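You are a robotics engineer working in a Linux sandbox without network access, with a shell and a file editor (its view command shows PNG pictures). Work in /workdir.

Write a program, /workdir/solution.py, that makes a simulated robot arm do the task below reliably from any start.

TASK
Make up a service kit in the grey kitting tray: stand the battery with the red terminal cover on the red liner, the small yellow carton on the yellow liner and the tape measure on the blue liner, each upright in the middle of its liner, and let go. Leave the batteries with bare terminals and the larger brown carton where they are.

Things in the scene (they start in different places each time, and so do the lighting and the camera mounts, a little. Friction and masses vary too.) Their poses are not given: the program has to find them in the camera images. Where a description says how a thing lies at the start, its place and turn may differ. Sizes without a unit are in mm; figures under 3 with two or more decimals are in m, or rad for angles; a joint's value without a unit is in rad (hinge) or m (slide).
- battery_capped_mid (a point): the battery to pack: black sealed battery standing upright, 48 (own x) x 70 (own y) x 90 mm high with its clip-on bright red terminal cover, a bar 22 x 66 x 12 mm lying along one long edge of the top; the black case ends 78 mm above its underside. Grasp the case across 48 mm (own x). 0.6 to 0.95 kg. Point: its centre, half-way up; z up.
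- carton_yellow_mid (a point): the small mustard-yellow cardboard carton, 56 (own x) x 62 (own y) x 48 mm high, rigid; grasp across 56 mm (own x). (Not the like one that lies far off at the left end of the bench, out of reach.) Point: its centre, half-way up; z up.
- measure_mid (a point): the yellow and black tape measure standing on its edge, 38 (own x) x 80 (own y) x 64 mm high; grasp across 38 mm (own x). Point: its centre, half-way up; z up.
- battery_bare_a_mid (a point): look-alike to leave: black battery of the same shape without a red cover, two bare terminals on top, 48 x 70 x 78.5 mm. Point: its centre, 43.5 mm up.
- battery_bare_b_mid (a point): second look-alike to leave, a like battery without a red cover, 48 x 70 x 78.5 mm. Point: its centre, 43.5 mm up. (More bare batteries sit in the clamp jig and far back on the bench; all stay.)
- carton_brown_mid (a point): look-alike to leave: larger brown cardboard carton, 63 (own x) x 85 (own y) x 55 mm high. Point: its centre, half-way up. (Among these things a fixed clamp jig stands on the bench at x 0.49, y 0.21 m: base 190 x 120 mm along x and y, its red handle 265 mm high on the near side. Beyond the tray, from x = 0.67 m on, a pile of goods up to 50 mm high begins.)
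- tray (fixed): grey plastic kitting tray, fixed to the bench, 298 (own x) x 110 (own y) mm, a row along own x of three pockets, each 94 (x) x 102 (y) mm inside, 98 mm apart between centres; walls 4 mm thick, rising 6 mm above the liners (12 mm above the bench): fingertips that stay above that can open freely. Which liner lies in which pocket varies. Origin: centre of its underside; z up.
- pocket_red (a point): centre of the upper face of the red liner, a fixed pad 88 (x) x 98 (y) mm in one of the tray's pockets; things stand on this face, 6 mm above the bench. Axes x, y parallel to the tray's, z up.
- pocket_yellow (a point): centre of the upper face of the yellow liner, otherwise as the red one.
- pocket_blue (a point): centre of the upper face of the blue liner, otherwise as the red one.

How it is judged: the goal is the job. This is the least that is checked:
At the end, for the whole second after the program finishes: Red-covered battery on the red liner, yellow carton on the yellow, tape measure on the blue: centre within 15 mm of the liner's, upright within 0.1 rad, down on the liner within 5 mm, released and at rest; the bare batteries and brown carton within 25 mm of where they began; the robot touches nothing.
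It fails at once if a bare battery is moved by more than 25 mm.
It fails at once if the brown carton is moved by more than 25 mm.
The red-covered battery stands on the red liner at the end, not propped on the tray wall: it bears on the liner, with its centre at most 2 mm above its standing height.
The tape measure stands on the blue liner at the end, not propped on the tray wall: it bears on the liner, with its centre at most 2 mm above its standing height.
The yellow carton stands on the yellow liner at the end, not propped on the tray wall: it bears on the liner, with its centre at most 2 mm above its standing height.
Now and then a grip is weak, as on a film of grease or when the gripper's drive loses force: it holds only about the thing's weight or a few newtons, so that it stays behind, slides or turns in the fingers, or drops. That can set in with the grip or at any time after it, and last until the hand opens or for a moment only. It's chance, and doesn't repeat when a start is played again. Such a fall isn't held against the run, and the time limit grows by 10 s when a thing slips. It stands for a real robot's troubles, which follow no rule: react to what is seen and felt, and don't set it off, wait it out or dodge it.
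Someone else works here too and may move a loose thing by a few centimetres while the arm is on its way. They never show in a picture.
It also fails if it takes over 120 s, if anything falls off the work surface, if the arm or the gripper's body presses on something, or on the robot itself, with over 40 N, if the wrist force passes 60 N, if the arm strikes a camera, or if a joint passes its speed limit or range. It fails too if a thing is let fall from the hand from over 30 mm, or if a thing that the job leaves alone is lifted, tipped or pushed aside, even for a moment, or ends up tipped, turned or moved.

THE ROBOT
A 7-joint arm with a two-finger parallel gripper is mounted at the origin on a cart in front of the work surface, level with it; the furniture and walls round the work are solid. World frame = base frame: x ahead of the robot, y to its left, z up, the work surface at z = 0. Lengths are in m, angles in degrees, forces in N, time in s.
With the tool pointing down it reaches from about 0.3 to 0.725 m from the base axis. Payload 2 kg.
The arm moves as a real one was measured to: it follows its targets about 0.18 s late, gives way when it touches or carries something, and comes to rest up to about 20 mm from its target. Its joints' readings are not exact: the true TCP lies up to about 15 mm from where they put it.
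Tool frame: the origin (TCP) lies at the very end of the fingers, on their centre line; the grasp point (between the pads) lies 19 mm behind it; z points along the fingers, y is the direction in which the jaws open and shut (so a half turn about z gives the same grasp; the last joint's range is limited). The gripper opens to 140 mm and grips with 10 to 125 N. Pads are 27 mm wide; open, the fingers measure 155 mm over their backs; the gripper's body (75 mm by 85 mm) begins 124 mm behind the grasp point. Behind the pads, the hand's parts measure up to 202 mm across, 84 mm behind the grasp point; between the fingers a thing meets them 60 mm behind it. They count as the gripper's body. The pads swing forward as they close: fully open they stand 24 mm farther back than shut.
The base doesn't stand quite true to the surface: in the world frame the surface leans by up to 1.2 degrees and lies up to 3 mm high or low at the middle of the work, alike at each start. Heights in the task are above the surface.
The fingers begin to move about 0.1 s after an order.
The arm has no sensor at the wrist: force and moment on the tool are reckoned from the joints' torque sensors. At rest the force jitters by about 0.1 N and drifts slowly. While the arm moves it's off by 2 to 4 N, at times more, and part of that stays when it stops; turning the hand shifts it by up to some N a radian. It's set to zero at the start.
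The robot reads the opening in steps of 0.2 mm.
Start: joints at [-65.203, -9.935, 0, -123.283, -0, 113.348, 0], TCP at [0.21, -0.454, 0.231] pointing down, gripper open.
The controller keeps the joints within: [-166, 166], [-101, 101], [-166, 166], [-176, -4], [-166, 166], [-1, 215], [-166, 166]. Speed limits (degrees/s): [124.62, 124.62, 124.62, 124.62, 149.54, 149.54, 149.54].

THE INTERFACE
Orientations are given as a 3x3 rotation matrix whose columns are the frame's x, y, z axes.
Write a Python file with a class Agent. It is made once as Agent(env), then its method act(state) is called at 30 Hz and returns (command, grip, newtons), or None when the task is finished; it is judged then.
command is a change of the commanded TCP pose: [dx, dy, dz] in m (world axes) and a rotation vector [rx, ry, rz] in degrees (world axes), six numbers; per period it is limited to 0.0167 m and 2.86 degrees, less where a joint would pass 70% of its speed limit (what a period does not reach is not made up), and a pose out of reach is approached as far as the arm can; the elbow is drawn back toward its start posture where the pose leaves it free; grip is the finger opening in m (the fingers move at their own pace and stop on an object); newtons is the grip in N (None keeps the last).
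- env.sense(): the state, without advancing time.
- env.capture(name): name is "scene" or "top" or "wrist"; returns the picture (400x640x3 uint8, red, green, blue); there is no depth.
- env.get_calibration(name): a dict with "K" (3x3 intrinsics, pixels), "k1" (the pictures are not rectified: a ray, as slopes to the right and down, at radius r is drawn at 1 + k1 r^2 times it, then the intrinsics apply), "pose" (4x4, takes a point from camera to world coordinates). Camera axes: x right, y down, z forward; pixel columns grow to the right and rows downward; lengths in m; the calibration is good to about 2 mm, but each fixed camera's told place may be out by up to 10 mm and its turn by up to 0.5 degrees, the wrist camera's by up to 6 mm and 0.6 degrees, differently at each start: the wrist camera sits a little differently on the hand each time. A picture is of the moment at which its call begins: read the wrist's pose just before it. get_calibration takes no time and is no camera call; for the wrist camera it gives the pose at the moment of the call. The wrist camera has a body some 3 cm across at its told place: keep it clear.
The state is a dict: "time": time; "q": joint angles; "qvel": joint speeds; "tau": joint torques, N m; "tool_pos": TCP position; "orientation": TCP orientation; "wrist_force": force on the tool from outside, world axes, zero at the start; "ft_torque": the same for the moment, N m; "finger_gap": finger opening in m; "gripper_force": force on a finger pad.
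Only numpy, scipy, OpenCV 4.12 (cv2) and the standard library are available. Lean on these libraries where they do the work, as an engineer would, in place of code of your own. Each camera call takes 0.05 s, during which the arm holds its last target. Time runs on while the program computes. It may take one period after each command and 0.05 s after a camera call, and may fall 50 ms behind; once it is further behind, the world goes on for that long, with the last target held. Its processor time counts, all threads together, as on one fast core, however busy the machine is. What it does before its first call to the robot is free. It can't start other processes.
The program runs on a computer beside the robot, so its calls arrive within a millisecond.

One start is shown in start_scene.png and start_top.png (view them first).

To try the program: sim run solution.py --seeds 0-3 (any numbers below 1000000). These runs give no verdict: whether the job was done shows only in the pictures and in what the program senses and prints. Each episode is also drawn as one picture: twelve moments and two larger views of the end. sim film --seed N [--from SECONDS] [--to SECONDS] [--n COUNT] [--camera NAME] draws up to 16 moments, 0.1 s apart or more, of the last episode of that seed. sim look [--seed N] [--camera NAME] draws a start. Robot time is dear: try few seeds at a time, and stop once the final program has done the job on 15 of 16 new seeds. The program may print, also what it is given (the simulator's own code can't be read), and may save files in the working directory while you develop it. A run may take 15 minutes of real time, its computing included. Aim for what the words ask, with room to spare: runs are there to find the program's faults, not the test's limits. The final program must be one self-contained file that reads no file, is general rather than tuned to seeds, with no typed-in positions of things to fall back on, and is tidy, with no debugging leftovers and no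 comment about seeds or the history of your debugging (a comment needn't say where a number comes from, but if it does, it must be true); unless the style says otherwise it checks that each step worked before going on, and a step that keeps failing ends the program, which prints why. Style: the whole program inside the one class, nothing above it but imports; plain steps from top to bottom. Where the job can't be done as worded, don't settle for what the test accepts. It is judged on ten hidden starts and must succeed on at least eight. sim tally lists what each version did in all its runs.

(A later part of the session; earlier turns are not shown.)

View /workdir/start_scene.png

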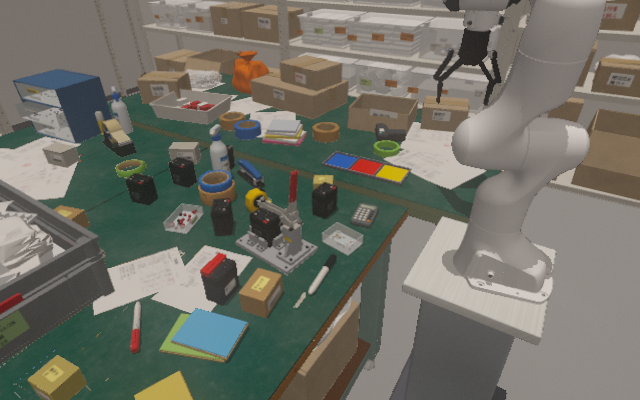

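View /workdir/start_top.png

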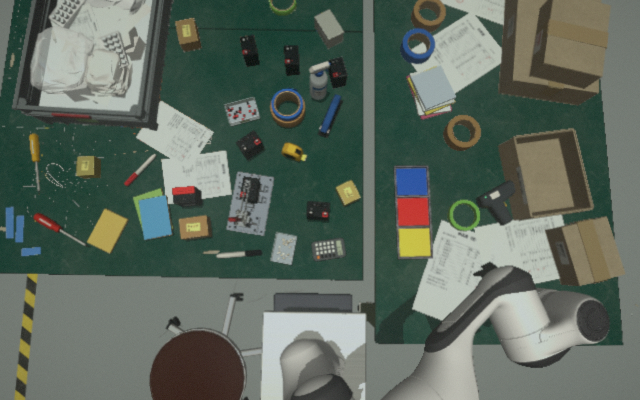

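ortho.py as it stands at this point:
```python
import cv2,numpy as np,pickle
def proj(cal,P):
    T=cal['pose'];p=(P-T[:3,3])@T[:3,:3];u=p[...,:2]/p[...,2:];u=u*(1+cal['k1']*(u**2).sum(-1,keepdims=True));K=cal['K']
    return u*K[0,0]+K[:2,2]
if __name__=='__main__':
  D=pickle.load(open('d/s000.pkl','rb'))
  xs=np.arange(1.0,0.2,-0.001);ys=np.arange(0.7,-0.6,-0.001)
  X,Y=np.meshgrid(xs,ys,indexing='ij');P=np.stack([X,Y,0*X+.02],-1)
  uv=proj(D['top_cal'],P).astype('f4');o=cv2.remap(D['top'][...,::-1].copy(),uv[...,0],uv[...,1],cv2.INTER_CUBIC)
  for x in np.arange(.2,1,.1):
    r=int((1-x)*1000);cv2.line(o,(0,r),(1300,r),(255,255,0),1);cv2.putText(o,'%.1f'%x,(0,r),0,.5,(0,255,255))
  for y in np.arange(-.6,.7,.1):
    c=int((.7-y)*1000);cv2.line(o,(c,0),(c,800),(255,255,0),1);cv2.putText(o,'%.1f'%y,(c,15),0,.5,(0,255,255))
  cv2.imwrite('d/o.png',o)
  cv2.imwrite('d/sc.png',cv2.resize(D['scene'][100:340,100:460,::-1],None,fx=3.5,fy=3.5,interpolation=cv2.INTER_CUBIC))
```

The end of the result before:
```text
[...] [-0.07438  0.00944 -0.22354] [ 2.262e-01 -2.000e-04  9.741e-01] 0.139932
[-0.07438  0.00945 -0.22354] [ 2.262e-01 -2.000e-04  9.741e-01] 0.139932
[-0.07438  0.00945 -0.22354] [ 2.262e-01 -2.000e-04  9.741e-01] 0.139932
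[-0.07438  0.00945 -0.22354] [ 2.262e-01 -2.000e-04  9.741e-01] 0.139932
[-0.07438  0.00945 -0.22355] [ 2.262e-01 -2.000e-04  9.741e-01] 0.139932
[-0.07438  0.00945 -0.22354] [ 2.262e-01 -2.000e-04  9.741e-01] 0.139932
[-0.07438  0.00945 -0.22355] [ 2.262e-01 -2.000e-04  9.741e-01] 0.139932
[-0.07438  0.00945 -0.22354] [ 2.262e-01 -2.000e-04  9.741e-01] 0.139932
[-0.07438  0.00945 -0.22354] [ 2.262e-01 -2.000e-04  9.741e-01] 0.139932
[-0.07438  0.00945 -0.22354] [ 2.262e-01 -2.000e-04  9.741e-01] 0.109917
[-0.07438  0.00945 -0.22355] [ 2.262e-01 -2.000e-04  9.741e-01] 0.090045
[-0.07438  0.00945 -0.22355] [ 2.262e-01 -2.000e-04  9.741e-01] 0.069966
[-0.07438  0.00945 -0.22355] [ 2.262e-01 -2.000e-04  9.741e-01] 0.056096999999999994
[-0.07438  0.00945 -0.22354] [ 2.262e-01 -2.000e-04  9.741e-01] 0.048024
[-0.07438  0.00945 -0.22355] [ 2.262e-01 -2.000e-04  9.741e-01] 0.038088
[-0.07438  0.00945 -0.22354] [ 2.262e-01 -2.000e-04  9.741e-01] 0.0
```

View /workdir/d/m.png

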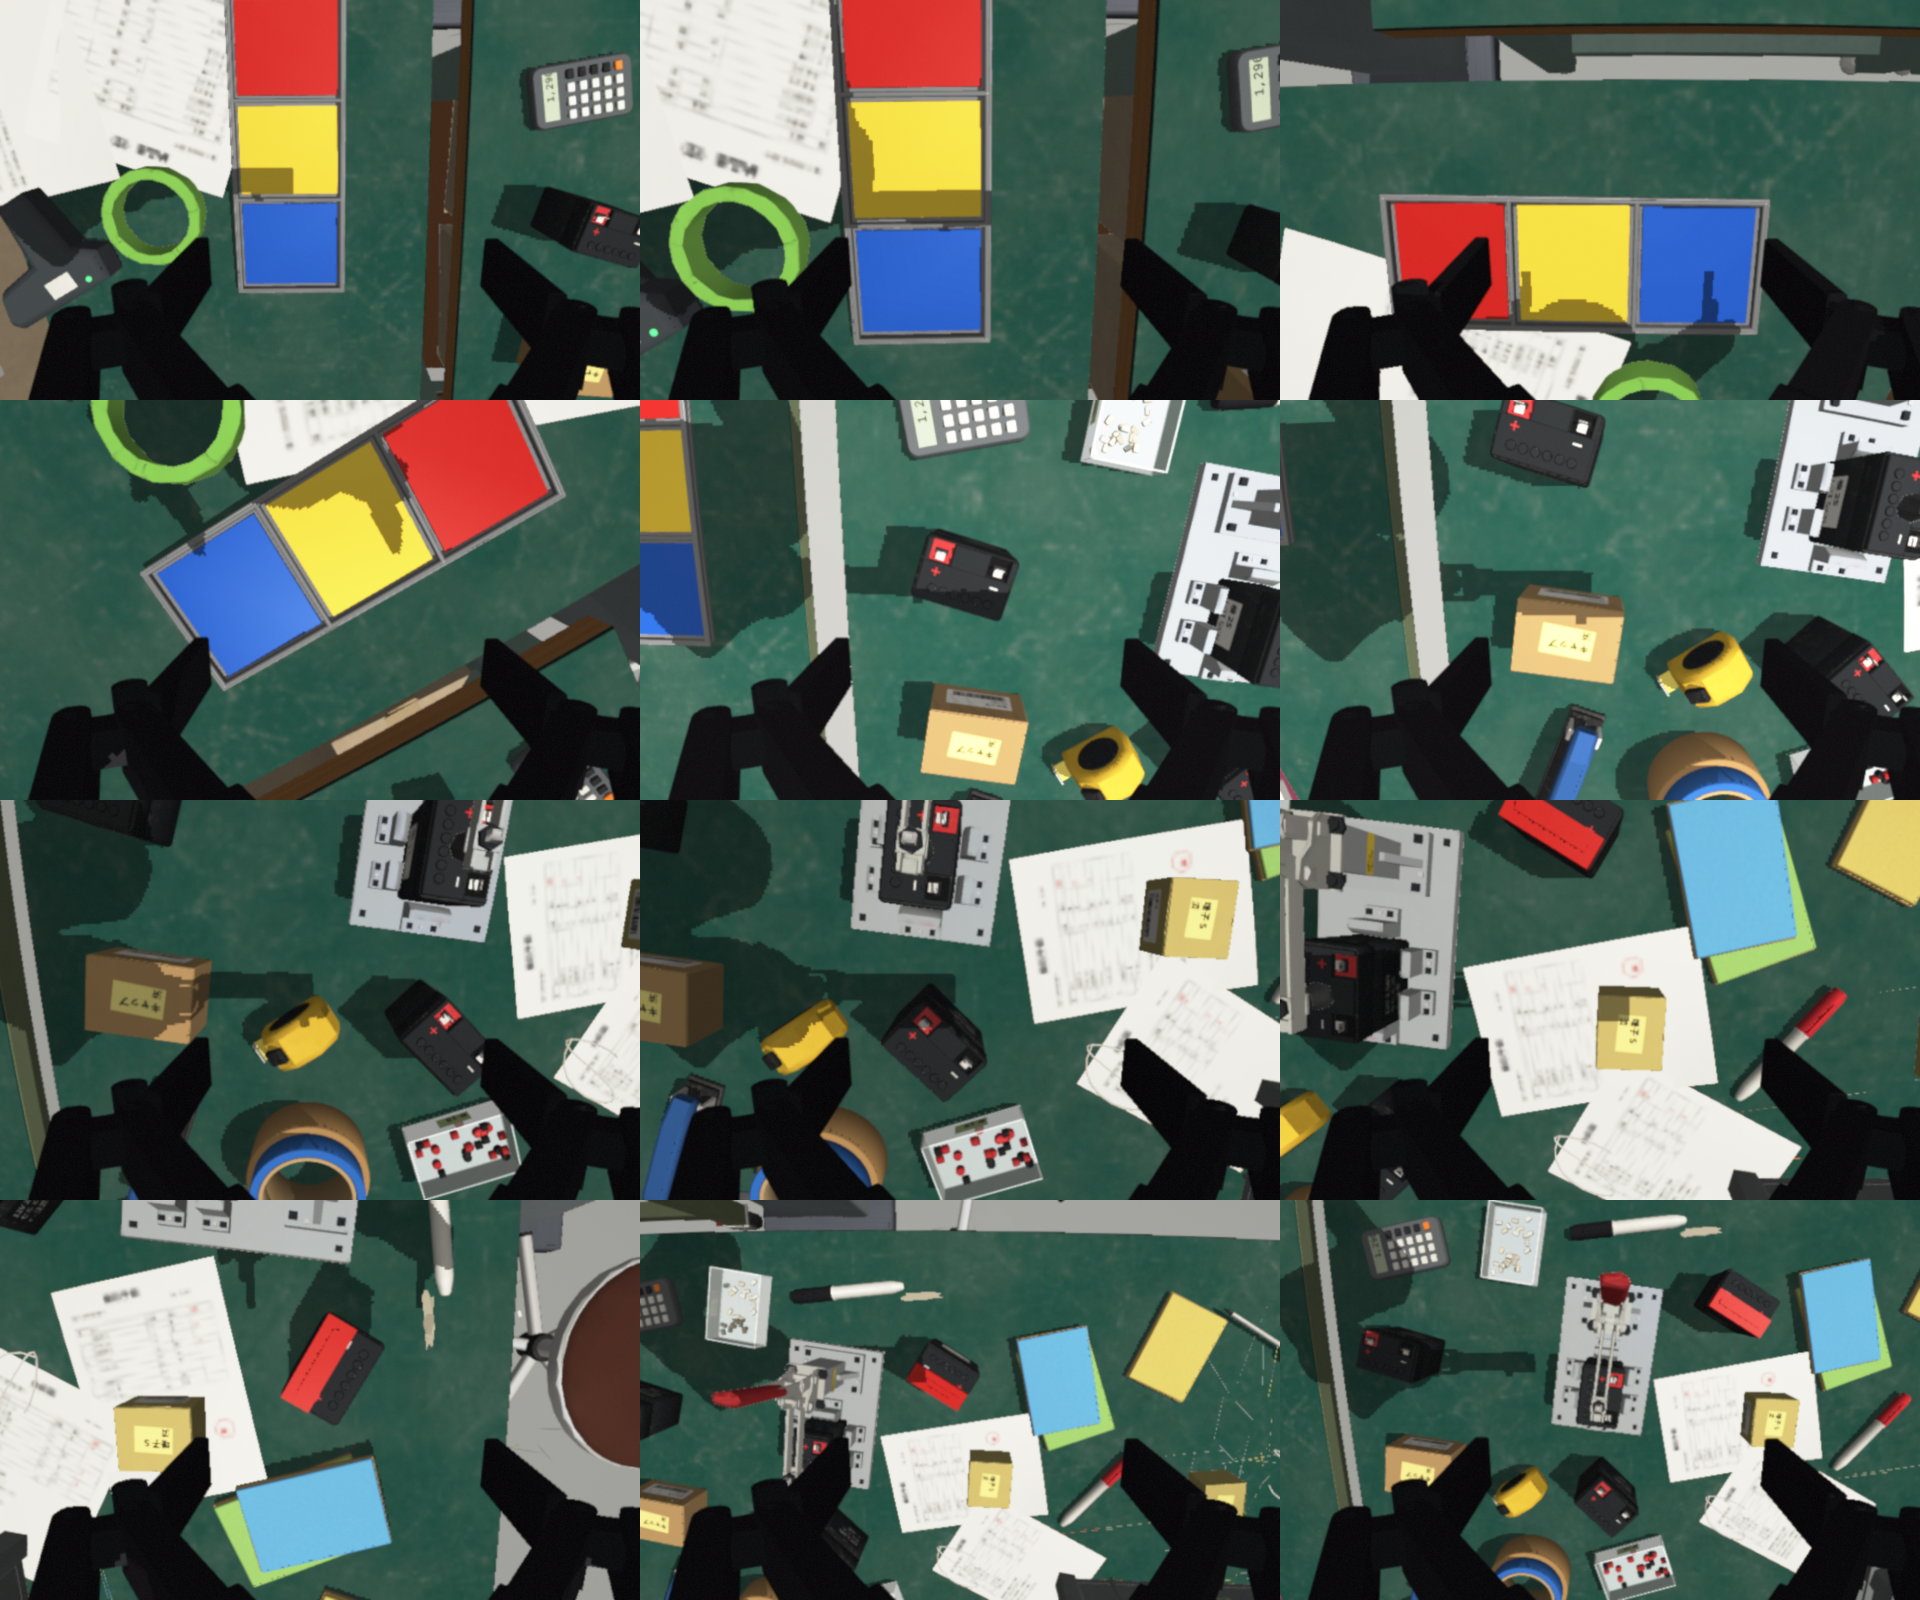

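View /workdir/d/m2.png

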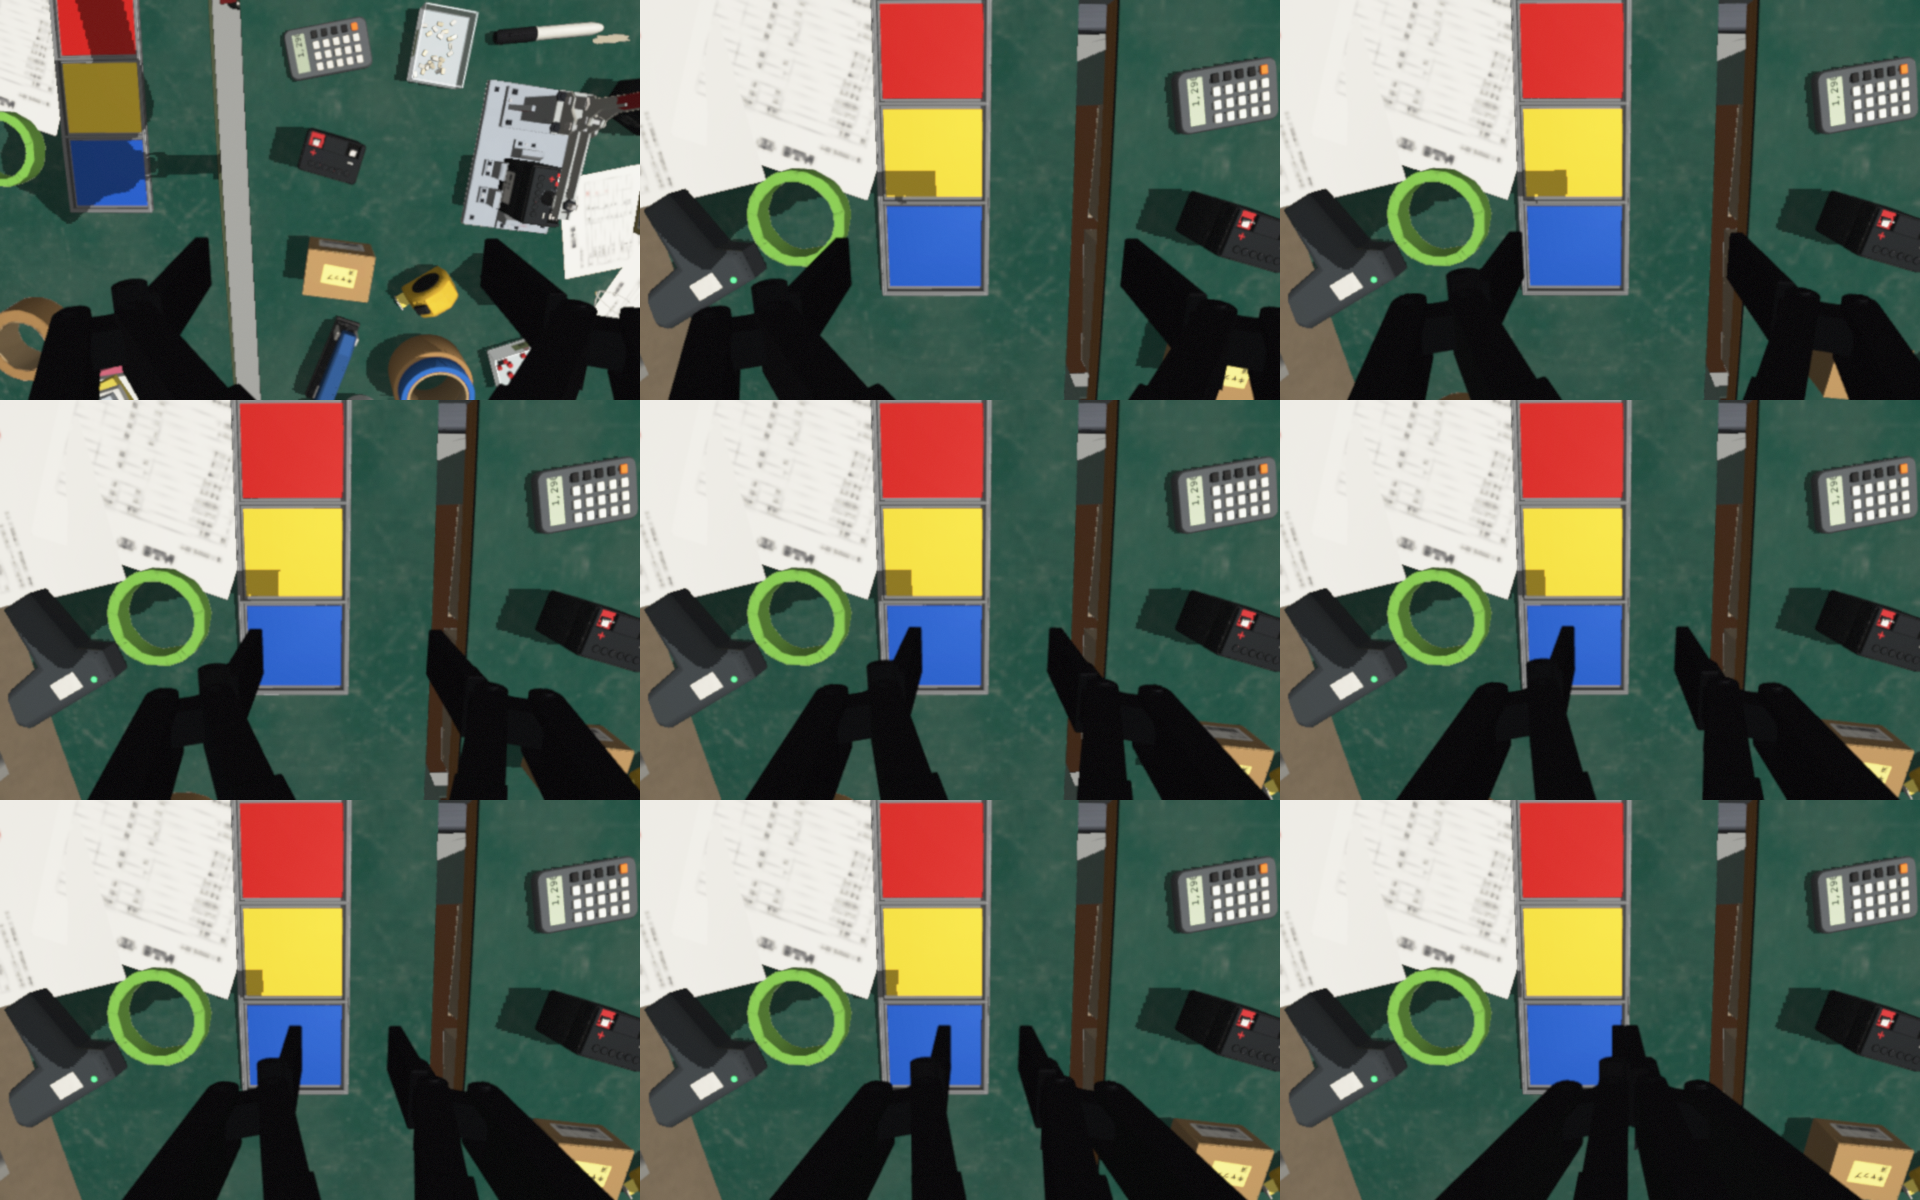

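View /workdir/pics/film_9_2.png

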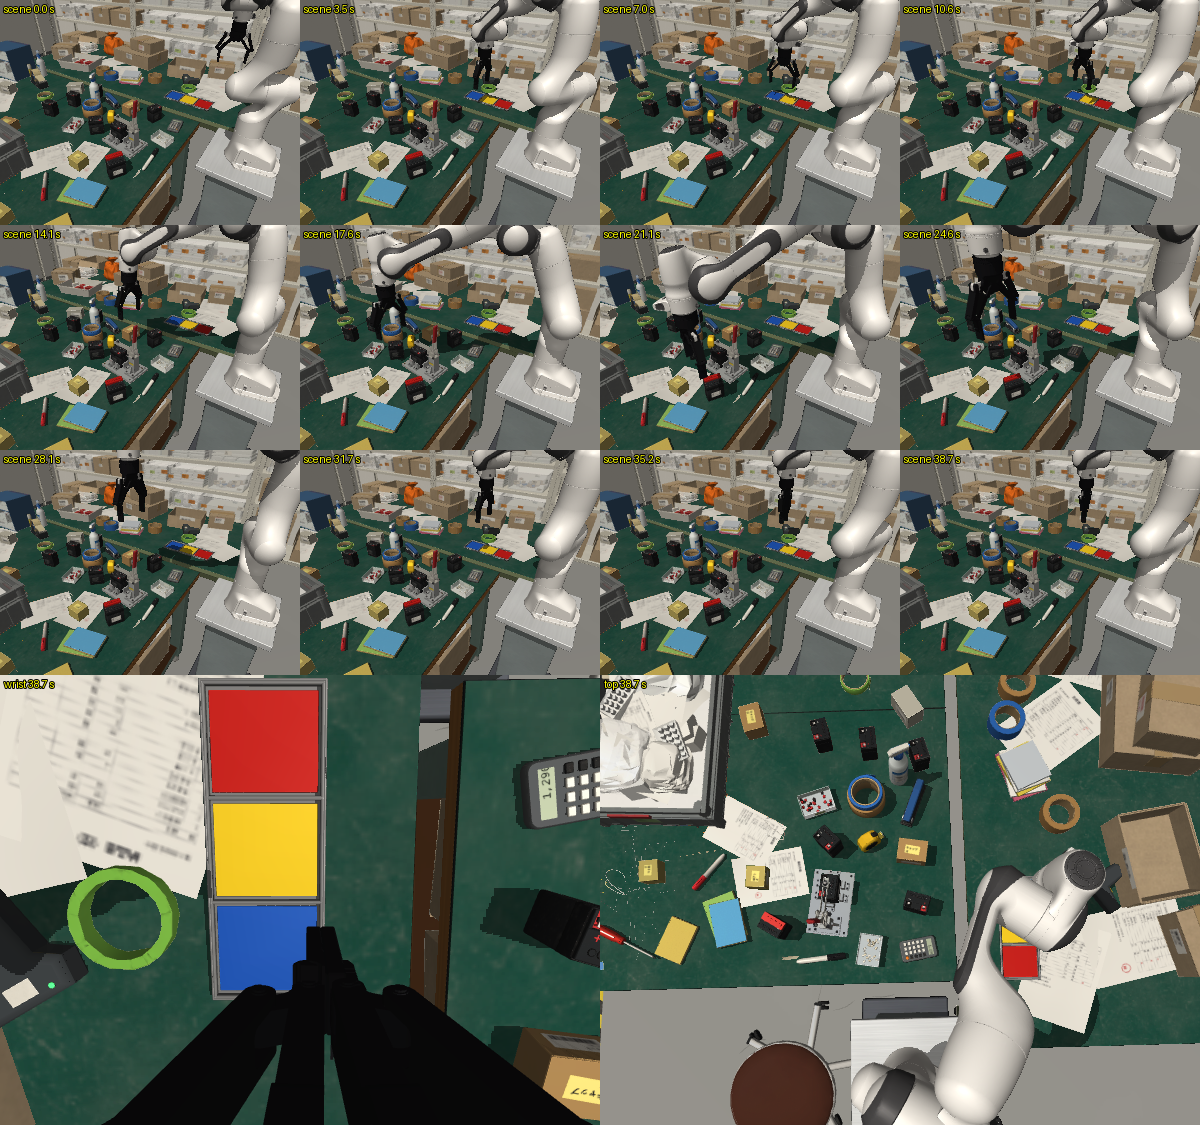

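```bash
cd /workdir; cat > an1.py <<'E'
import cv2,numpy as np,pickle
from scipy.spatial.transform import Rotation as Rot
from scipy.optimize import least_squares
from ortho import proj
np.set_printoptions(precision=4,suppress=True,linewidth=150)
D,L=pickle.load(open('d/p1.pkl','rb'))
t=np.array([l[2]['time'] for l in L]);c=np.array([l[0] for l in L]);p=np.array([l[2]['tool_pos'] for l in L]);f=np.array([l[2]['wrist_force'] for l in L])
for i in range(len(t)):
    if 2.3<t[i]<3.8 or 13<t[i]<14.6: print('%.2f'%t[i],c[i],(p[i]-c[i])*1e3,f[i].round(1))
g=np.array([l[2]['finger_gap'] for l in L]);print(g[-22:])
W=[d for d in D if d['name']=='wrist']
def ray(cal,uv):
    K=cal['K'];u=cv2.undistortPoints(np.array([[uv]],float),K,np.array([cal['k1'],0,0,0]))[0,0];T=cal['pose'];d=T[:3,:3]@np.r_[u,1];return T[:3,3],d/np.linalg.norm(d)
def tri(o):
    A=0;b=0
    for i,uv in o:
        c,d=ray(W[i]['cal'],uv);M=np.eye(3)-np.outer(d,d);A=A+M;b=b+M@c
    return np.linalg.solve(A,b)
print('handle top',tri([(11,(78,197)),(12,(335,80))]))
print('jig bolt',tri([(8,(272,37)),(12,(320,210)),(7,(490,37)),(13,(570,207))]))
print('column',tri([(11,(155,190)),(12,(330,122))]))
for i,uv in [(12,(287,77)),(12,(383,88)),(12,(365,235)),(12,(272,222))]:
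    c,d=ray(W[i]['cal'],uv);print(c+d*(0.01-c[2])/d[2])
I=[cv2.resize(W[i]['img'][y-60:y+60,x-70:x+70,::-1],None,fx=4,fy=4,interpolation=cv2.INTER_CUBIC) for i,x,y in [(5,460,340),(6,425,270),(7,295,232),(8,165,238),(10,330,170),(9,350,230)]]
cv2.imwrite('d/m.png',np.vstack([np.hstack(I[:3]),np.hstack(I[3:])]))
E
python3 an1.py; for s in $(seq 0 23); do sim look --seed $s --camera wrist >/dev/null; done; ls pics | tail -3;python3 -c "
import cv2,numpy as np
I=[cv2.imread(f'pics/look_{i}.png')[180:330,130:560] for i in range(33,57)]
cv2.imwrite('d/m2.png',np.vstack([np.hstack(I[i:i+4]) for i in range(0,24,4)]))
"
```

View /workdir/d/m.png

```text
2.32 [ 0.44 -0.3   0.2 ] [-7.0005  2.4464 -2.0257] [-1.2  0.5 -0.4]
2.50 [ 0.44   -0.3     0.1985] [-6.8263  2.6751 -0.5197] [-1.1  0.6 -0.7]
2.53 [ 0.44   -0.3     0.1945] [-6.8115  2.6951  3.563 ] [-1.   0.7 -0.7]
2.57 [ 0.44   -0.3     0.1882] [-6.8004  2.7122  9.8283] [-0.9  0.4 -0.6]
2.60 [ 0.44   -0.3     0.1802] [-6.8     2.7237 17.7796] [-1.1  0.5 -0.2]
2.63 [ 0.44   -0.3     0.1708] [-6.6541  2.6607 26.8269] [-1.1  0.7  0.2]
2.67 [ 0.44   -0.3     0.1606] [-6.1349  2.3851 36.2417] [-1.5  0.6  1.4]
2.70 [ 0.44 -0.3   0.15] [-5.248   1.8996 45.1604] [-0.9  0.3  3.1]
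2.73 [ 0.44   -0.3     0.1394] [-4.1756  1.335  52.7451] [0.3 0.5 3.4]
2.77 [ 0.44   -0.3     0.1292] [-3.0809  0.8123 58.341 ] [0.3 0.9 3.7]
2.80 [ 0.44   -0.3     0.1198] [-2.1041  0.4122 61.4256] [0.3 0.9 3.7]
2.83 [ 0.44   -0.3     0.1118] [-1.3052  0.2224 61.6663] [-0.6  0.9  2.7]
2.87 [ 0.44   -0.3     0.1055] [-0.7455  0.2465 58.8695] [-0.3  0.8  1.8]
2.90 [ 0.44   -0.3     0.1015] [-0.4589  0.5084 52.9263] [-0.1  1.3  0.7]
2.93 [ 0.44 -0.3   0.1 ] [-0.4381  0.9873 43.852 ] [ 0.1  1.  -0.5]
2.97 [ 0.44 -0.3   0.1 ] [-0.6789  1.6573 33.2902] [ 0.   0.6 -0.8]
3.00 [ 0.44 -0.3   0.1 ] [-1.14    2.4683 23.2372] [ 0.2  0.4 -0.8]
3.03 [ 0.44 -0.3   0.1 ] [-1.7667  3.3474 14.2066] [ 0.1 -0.1 -2. ]
3.07 [ 0.44 -0.3   0.1 ] [-2.4427  4.1847  6.6035] [-0.3  0.2 -2. ]
3.10 [ 0.44 -0.3   0.1 ] [-2.9866  4.8523  0.6559] [ 0.1  0.1 -2.3]
3.13 [ 0.44 -0.3   0.1 ] [-3.3041  5.2797 -3.6167] [ 0.   0.6 -1.7]
3.17 [ 0.44 -0.3   0.1 ] [-3.3837  5.4491 -6.3382] [ 0.6  0.6 -1.3]
3.20 [ 0.44 -0.3   0.1 ] [-3.278   5.4203 -7.7761] [ 0.6  0.2 -0.6]
3.23 [ 0.44 -0.3   0.1 ] [-3.1821  5.3186 -8.2323] [ 0.5  0.1 -0.1]
3.27 [ 0.44 -0.3   0.1 ] [-3.0365  5.1853 -8.0671] [0.3 0.2 1. ]
3.30 [ 0.44 -0.3   0.1 ] [-2.7587  4.9987 -7.6615] [0.6 0.2 0.7]
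3.33 [ 0.44 -0.3   0.1 ] [-2.5178  4.8641 -7.2176] [0.5 0.4 0.8]
3.37 [ 0.44 -0.3   0.1 ] [-2.3136  4.7799 -6.7751] [0.8 0.6 0.6]
3.40 [ 0.44 -0.3   0.1 ] [-2.1341  4.7072 -6.3563] [0.8 0.4 0.3]
3.43 [ 0.44 -0.3   0.1 ] [-1.9708  4.645  -5.9798] [0.8 0.3 0.3]
3.47 [ 0.44 -0.3   0.1 ] [-1.8321  4.5948 -5.6665] [0.8 0.3 0.3]
3.50 [ 0.44 -0.3   0.1 ] [-1.7306  4.551  -5.4207] [0.8 0.1 0.4]
3.53 [ 0.44 -0.3   0.1 ] [-1.654   4.5116 -5.2353] [0.9 0.1 0.2]
3.57 [ 0.44 -0.3   0.1 ] [-1.6075  4.4894 -5.122 ] [0.7 0.2 0.3]
3.60 [ 0.44 -0.3   0.1 ] [-1.5959  4.4616 -5.063 ] [0.8 0.2 0.5]
3.63 [ 0.44 -0.3   0.1 ] [-1.5994  4.4425 -5.0484] [0.9 0.3 0.4]
3.67 [ 0.44 -0.3   0.1 ] [-1.6188  4.4179 -5.0533] [1.  0.2 0.4]
3.70 [ 0.44 -0.3   0.1 ] [-1.6397  4.3929 -5.0578] [0.8 0.2 0.4]
3.73 [ 0.44 -0.3   0.1 ] [-1.661   4.3613 -5.0615] [0.8 0.1 0.5]
13.02 [ 0.5  -0.03  0.16] [ 2.4406 -5.8702 -5.8339] [-0.  -0.  -0.3]
13.05 [ 0.5  -0.03  0.16] [ 2.447  -5.7057 -5.8112] [ 0.2  0.2 -0.3]
13.08 [ 0.5  -0.03  0.16] [ 2.459  -5.5489 -5.7813] [ 0.2 -0.1 -0.4]
13.27 [ 0.5013 -0.0296  0.16  ] [ 1.2264 -5.3757 -5.6514] [-0.1 -0.2 -0.2]
13.30 [ 0.5049 -0.0285  0.16  ] [-2.3556 -6.4116 -5.6398] [-0.2 -0.1 -0. ]
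13.33 [ 0.5104 -0.0269  0.16  ] [-7.8919 -8.0357 -5.6328] [-0.3 -0.3 -0. ]
13.37 [ 0.5175 -0.0247  0.16  ] [-14.9835 -10.1033  -5.5872] [-0.4 -0.4 -0.4]
13.40 [ 0.5259 -0.0222  0.16  ] [-23.0876 -12.4179  -5.3791] [-1.  -0.9 -0.3]
13.43 [ 0.5352 -0.0194  0.16  ] [-31.4772 -14.707   -4.8798] [-2.  -1.4 -0.8]
13.47 [ 0.545  -0.0165  0.16  ] [-39.5102 -16.6813  -4.087 ] [-2.8 -1.  -0.9]
13.50 [ 0.555  -0.0135  0.16  ] [-46.6124 -18.1308  -2.9967] [-3.  -0.8 -0.4]
13.53 [ 0.5648 -0.0106  0.16  ] [-52.3197 -18.8846  -1.6595] [-3.5 -0.4 -0.3]
13.57 [ 0.5741 -0.0078  0.16  ] [-56.279  -18.8981  -0.1485] [-3.3 -0.1 -0.8]
13.60 [ 0.5825 -0.0053  0.16  ] [-58.2294 -18.3678   1.4512] [-2.3  0.2 -0.6]
13.63 [ 0.5896 -0.0031  0.16  ] [-57.9831 -17.3126   3.0189] [-1.   0.7 -0.1]
13.67 [ 0.5951 -0.0015  0.16  ] [-55.406  -15.6562   4.4336] [-0.2  0.7 -0.3]
13.70 [ 0.5987 -0.0004  0.16  ] [-50.4199 -13.341    5.5641] [-0.6  0.3 -0.2]
13.73 [0.6  0.   0.16] [-43.0028 -10.3406   6.2903] [-0.7  0.9 -0.2]
13.77 [0.6  0.   0.16] [-34.5165  -7.0416   6.5346] [ 0.9  1.  -0.5]
13.80 [0.6  0.   0.16] [-26.611   -3.9621   6.2278] [1.3 1.1 0. ]
13.83 [0.6  0.   0.16] [-19.6256  -1.2263   5.3449] [1.8 1.  0.2]
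13.87 [0.6  0.   0.16] [-13.8085   0.9963   3.95  ] [1.8 1.2 0.3]
13.90 [0.6  0.   0.16] [-9.2395  2.6174  2.1801] [1.8 1.5 0.3]
13.93 [0.6  0.   0.16] [-5.8039  3.6253  0.2647] [ 1.7  1.1 -0.6]
13.97 [0.6  0.   0.16] [-3.3659  4.0978 -1.6397] [ 0.9  1.6 -0.6]
14.00 [0.6  0.   0.16] [-1.7125  4.1475 -3.3456] [ 0.4  1.1 -1.1]
14.03 [0.6  0.   0.16] [-0.6648  3.8934 -4.7498] [ 0.3  1.  -1.2]
14.07 [0.6  0.   0.16] [-0.0413  3.4426 -5.7699] [ 0.3  1.2 -1.1]
14.10 [0.6  0.   0.16] [ 0.2744  2.8823 -6.412 ] [ 0.3  1.1 -0.8]
14.13 [0.6  0.   0.16] [ 0.3976  2.3076 -6.6812] [ 0.2  1.3 -0.8]
14.17 [0.6  0.   0.16] [ 0.3914  1.7787 -6.6402] [ 0.5  1.2 -0.8]
14.20 [0.6  0.   0.16] [ 0.4128  1.3752 -6.4287] [ 0.2  1.3 -0.5]
14.23 [0.6  0.   0.16] [ 0.51    1.1028 -6.1454] [ 0.1  1.4 -0.5]
14.27 [0.6  0.   0.16] [ 0.6711  0.9403 -5.8312] [ 0.3  1.6 -0.8]
14.30 [0.6  0.   0.16] [ 0.8283  0.8652 -5.5523] [ 0.3  1.7 -0.6]
14.33 [0.6  0.   0.16] [ 0.9745  0.8481 -5.3237] [ 0.1  1.8 -0.7]
14.37 [0.6  0.   0.16] [ 1.0963  0.8753 -5.1461] [ 0.2  1.6 -0.9]
14.40 [0.6  0.   0.16] [ 1.1867  0.9083 -5.0252] [ 0.2  1.5 -0.7]
14.43 [0.6  0.   0.16] [ 1.2499  0.9582 -4.9531] [ 0.1  1.6 -1. ]
14.47 [0.6  0.   0.16] [ 1.2866  0.9879 -4.9238] [ 0.1  1.7 -0.8]
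14.50 [0.6  0.   0.16] [ 1.3065  1.0005 -4.9239] [ 0.1  1.4 -0.9]
14.53 [0.6  0.   0.16] [ 1.3109  0.99   -4.9427] [ 0.1  1.7 -1. ]
[0.0381 0.0381 0.0381 0.0381 0.0381 0.0321 0.024  0.0157 0.0072 0.001  0.     0.     0.     0.     0.     0.     0.     0.     0.     0.     0.
 0.    ]
handle top [0.4181 0.2128 0.2737]
jig bolt [0.5325 0.1977 0.143 ]
column [0.4497 0.2069 0.129 ]
[0.4022 0.1539 0.01  ]
[0.4171 0.2741 0.01  ]
[0.6104 0.2532 0.01  ]
[0.5912 0.1274 0.01  ]
look_7.png
look_8.png
look_9.png
```

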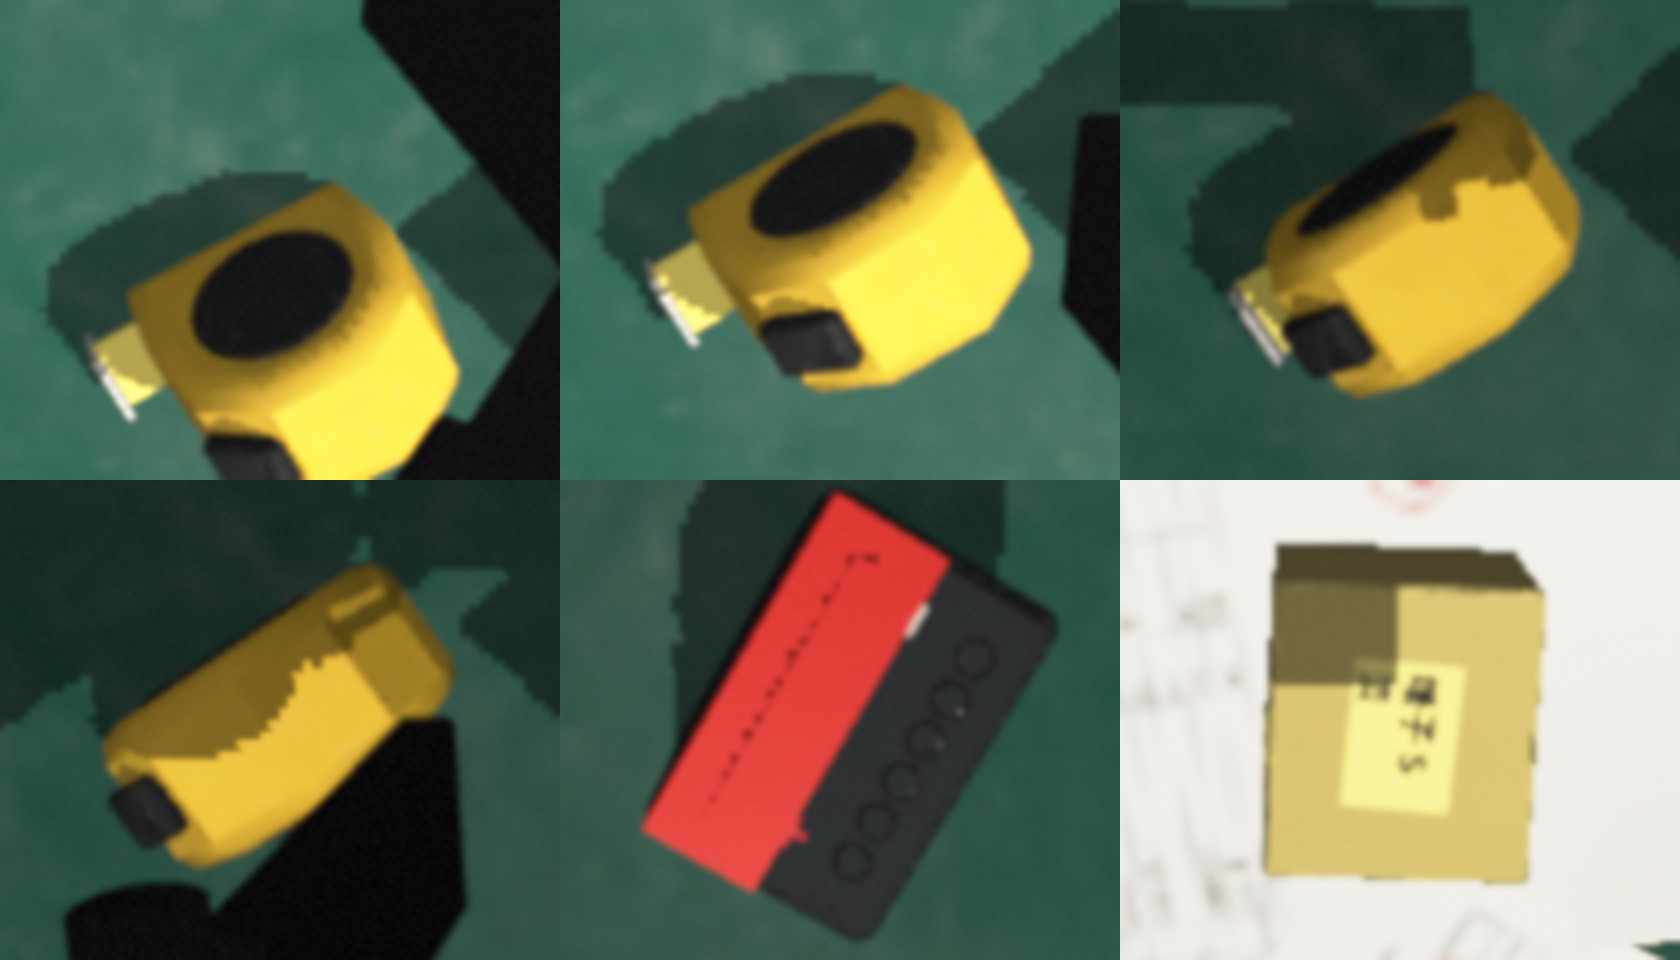

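```bash
cd /workdir; cat > an2.py <<'E'
import cv2,numpy as np
for i in list(range(1,7))+list(range(9,33)):
    im=cv2.imread(f'pics/look_{i}.png');h=cv2.cvtColor(im.astype('f4')/255,cv2.COLOR_BGR2HSV)
    m=((h[...,0]>20)&(h[...,0]<70)&(h[...,1]>.33)&(h[...,2]>.15)).astype('u1');m[:115]=0;m[265:]=0;m[:,:145]=0;m[:,372:]=0
    n,l,s,c=cv2.connectedComponentsWithStats(m)
    o=[]
    for k in range(1,n):
        if s[k,4]>120:
            e=cv2.erode((l==k).astype('u1'),np.ones((3,3)))>0
            if e.sum()>40:o.append((s[k,4],*np.percentile(h[e][:,0],[15,50,85]),*np.percentile(h[e][:,1],[15,50,85])))
    o.sort(key=lambda a:a[1]+a[5]*100*(a[5]>.65))
    g=np.median(h[95:115,200:230].reshape(-1,3),0)
    print(i,' | '.join('%4d H %2.0f %2.0f %2.0f S %.2f %.2f %.2f'%a for a in o),g.round(2))
E
python3 an2.py
```

View /workdir/d/m2.png

```text
1  182 H 33 34 36 S 0.48 0.49 0.51 |  652 H 35 36 54 S 0.41 0.46 0.47 |  403 H 49 50 54 S 0.41 0.44 0.45 |  304 H 44 45 47 S 0.70 0.71 0.73 [158.82   0.43   0.32]
2  681 H 34 35 51 S 0.45 0.49 0.50 |  425 H 47 48 52 S 0.45 0.48 0.49 |  316 H 43 44 45 S 0.71 0.73 0.74 [150.97   0.41   0.31]
3  150 H 33 34 36 S 0.49 0.51 0.53 |  583 H 35 36 53 S 0.42 0.47 0.48 |  376 H 48 49 54 S 0.42 0.46 0.47 |  292 H 44 45 46 S 0.71 0.72 0.73 [156.36   0.43   0.32]
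4  133 H 32 33 35 S 0.48 0.49 0.51 |  572 H 34 36 53 S 0.41 0.45 0.46 |  396 H 48 50 53 S 0.41 0.44 0.45 |  315 H 44 45 48 S 0.69 0.71 0.73 [160.59   0.43   0.31]
5  215 H 33 34 36 S 0.50 0.51 0.53 |  552 H 35 36 37 S 0.46 0.47 0.47 |  374 H 53 54 55 S 0.42 0.43 0.44 |  278 H 45 49 60 S 0.66 0.71 0.74 [158.05   0.43   0.36]
6  191 H 32 33 34 S 0.52 0.53 0.56 |  564 H 34 34 38 S 0.45 0.49 0.50 |  382 H 51 52 55 S 0.41 0.46 0.46 |  260 H 43 47 59 S 0.67 0.71 0.74 [155.45   0.44   0.34]
9  445 H 35 36 36 S 0.43 0.43 0.44 |  288 H 44 48 59 S 0.58 0.65 0.68 |  358 H 49 50 51 S 0.42 0.44 0.45 [160.     0.39   0.31]
10  614 H 35 36 58 S 0.38 0.46 0.47 |  401 H 49 50 57 S 0.39 0.45 0.46 |  316 H 44 46 53 S 0.69 0.72 0.74 [158.18   0.39   0.31]
11  202 H 32 33 33 S 0.53 0.55 0.56 |  625 H 34 35 52 S 0.42 0.51 0.52 |  377 H 51 52 60 S 0.39 0.46 0.47 |  302 H 43 46 59 S 0.66 0.71 0.74 [151.67   0.42   0.36]
12  167 H 33 35 36 S 0.49 0.52 0.54 |  573 H 35 36 57 S 0.39 0.47 0.48 |  375 H 49 50 57 S 0.39 0.45 0.46 |  279 H 44 48 59 S 0.66 0.71 0.73 [158.05   0.45   0.33]
13  156 H 32 33 35 S 0.47 0.49 0.50 |  602 H 34 35 52 S 0.42 0.45 0.46 |  381 H 47 48 52 S 0.42 0.45 0.46 |  291 H 43 44 47 S 0.67 0.69 0.70 [152.9    0.33   0.35]
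14  212 H 33 34 36 S 0.49 0.50 0.52 |  602 H 35 36 52 S 0.42 0.46 0.47 |  405 H 48 49 53 S 0.42 0.45 0.45 |  260 H 44 45 46 S 0.70 0.71 0.74 [159.43   0.45   0.3 ]
15  161 H 33 34 36 S 0.49 0.50 0.53 |  581 H 35 36 59 S 0.38 0.46 0.47 |  392 H 50 50 58 S 0.39 0.44 0.45 |  264 H 45 46 51 S 0.69 0.71 0.74 [159.43   0.44   0.32]
16  554 H 36 37 55 S 0.39 0.42 0.43 |  398 H 50 51 55 S 0.41 0.43 0.44 |  312 H 44 45 47 S 0.62 0.66 0.68 [156.77   0.36   0.34]
17  213 H 32 33 34 S 0.50 0.51 0.52 |  622 H 34 35 53 S 0.41 0.47 0.48 |  428 H 47 48 53 S 0.42 0.46 0.47 |  330 H 43 44 47 S 0.70 0.71 0.73 [157.3    0.43   0.34]
18  147 H 34 35 36 S 0.41 0.46 0.49 |  529 H 36 36 37 S 0.45 0.46 0.47 |  363 H 51 52 53 S 0.41 0.42 0.43 |  289 H 44 49 61 S 0.64 0.67 0.69 [156.     0.38   0.37]
19  146 H 34 35 37 S 0.50 0.52 0.54 |  555 H 35 36 50 S 0.40 0.46 0.47 |  398 H 50 51 54 S 0.42 0.45 0.46 |  272 H 45 46 58 S 0.67 0.71 0.73 [157.89   0.45   0.34]
20  625 H 34 35 55 S 0.44 0.50 0.51 |  431 H 46 47 53 S 0.43 0.47 0.48 |  315 H 42 44 49 S 0.66 0.70 0.72 [150.     0.35   0.3 ]
21  176 H 33 34 35 S 0.50 0.51 0.53 |  587 H 35 36 52 S 0.43 0.47 0.48 |  404 H 48 49 52 S 0.43 0.46 0.47 |  289 H 43 44 45 S 0.70 0.72 0.73 [156.77   0.44   0.3 ]
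22  177 H 33 34 35 S 0.46 0.49 0.50 |  490 H 35 36 55 S 0.40 0.43 0.44 |  367 H 48 49 54 S 0.41 0.43 0.44 |  294 H 44 44 45 S 0.66 0.70 0.71 [156.77   0.37   0.32]
23  160 H 34 34 35 S 0.49 0.50 0.51 |  605 H 35 36 53 S 0.42 0.45 0.46 |  440 H 49 51 53 S 0.42 0.44 0.45 |  294 H 44 45 46 S 0.70 0.71 0.73 [156.77   0.4    0.29]
24  152 H 34 34 36 S 0.41 0.46 0.48 |  581 H 36 37 58 S 0.38 0.44 0.45 |  285 H 44 46 50 S 0.57 0.64 0.65 |  328 H 50 51 57 S 0.37 0.41 0.41 [159.37   0.36   0.33]
25  203 H 32 33 34 S 0.51 0.52 0.54 |  526 H 33 34 36 S 0.47 0.48 0.49 |  340 H 49 50 54 S 0.41 0.45 0.46 |  315 H 43 45 59 S 0.66 0.71 0.74 [157.89   0.45   0.35]
26  131 H 32 33 34 S 0.51 0.54 0.56 |  593 H 34 35 49 S 0.46 0.49 0.50 |  411 H 46 47 50 S 0.46 0.48 0.49 |  309 H 42 43 45 S 0.71 0.73 0.75 [154.     0.42   0.27]
27  517 H 34 35 36 S 0.46 0.47 0.47 |  336 H 57 58 59 S 0.40 0.41 0.42 |  275 H 45 52 62 S 0.63 0.66 0.69 [159.45   0.45   0.33]
28  123 H 33 34 36 S 0.44 0.46 0.47 |  594 H 35 36 53 S 0.42 0.46 0.47 |  249 H 42 44 46 S 0.52 0.64 0.66 |  368 H 48 49 54 S 0.41 0.44 0.45 [155.17   0.35   0.34]
29  167 H 34 35 36 S 0.46 0.47 0.48 |  554 H 36 37 57 S 0.38 0.44 0.44 |  388 H 50 51 57 S 0.39 0.43 0.43 |  289 H 45 46 50 S 0.68 0.69 0.71 [161.14   0.43   0.32]
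30  589 H 35 37 56 S 0.41 0.47 0.48 |  403 H 49 50 56 S 0.41 0.45 0.46 |  267 H 44 45 47 S 0.71 0.72 0.74 [158.18   0.44   0.29]
31  172 H 33 35 37 S 0.47 0.49 0.50 |  594 H 36 37 50 S 0.39 0.44 0.45 |  371 H 50 51 57 S 0.38 0.43 0.44 |  301 H 45 46 51 S 0.68 0.71 0.73 [162.44   0.41   0.34]
32  204 H 32 34 35 S 0.51 0.52 0.54 |  601 H 34 35 51 S 0.44 0.48 0.49 |  401 H 47 48 52 S 0.44 0.46 0.47 |  321 H 43 44 46 S 0.70 0.72 0.74 [156.67   0.45   0.31]
```

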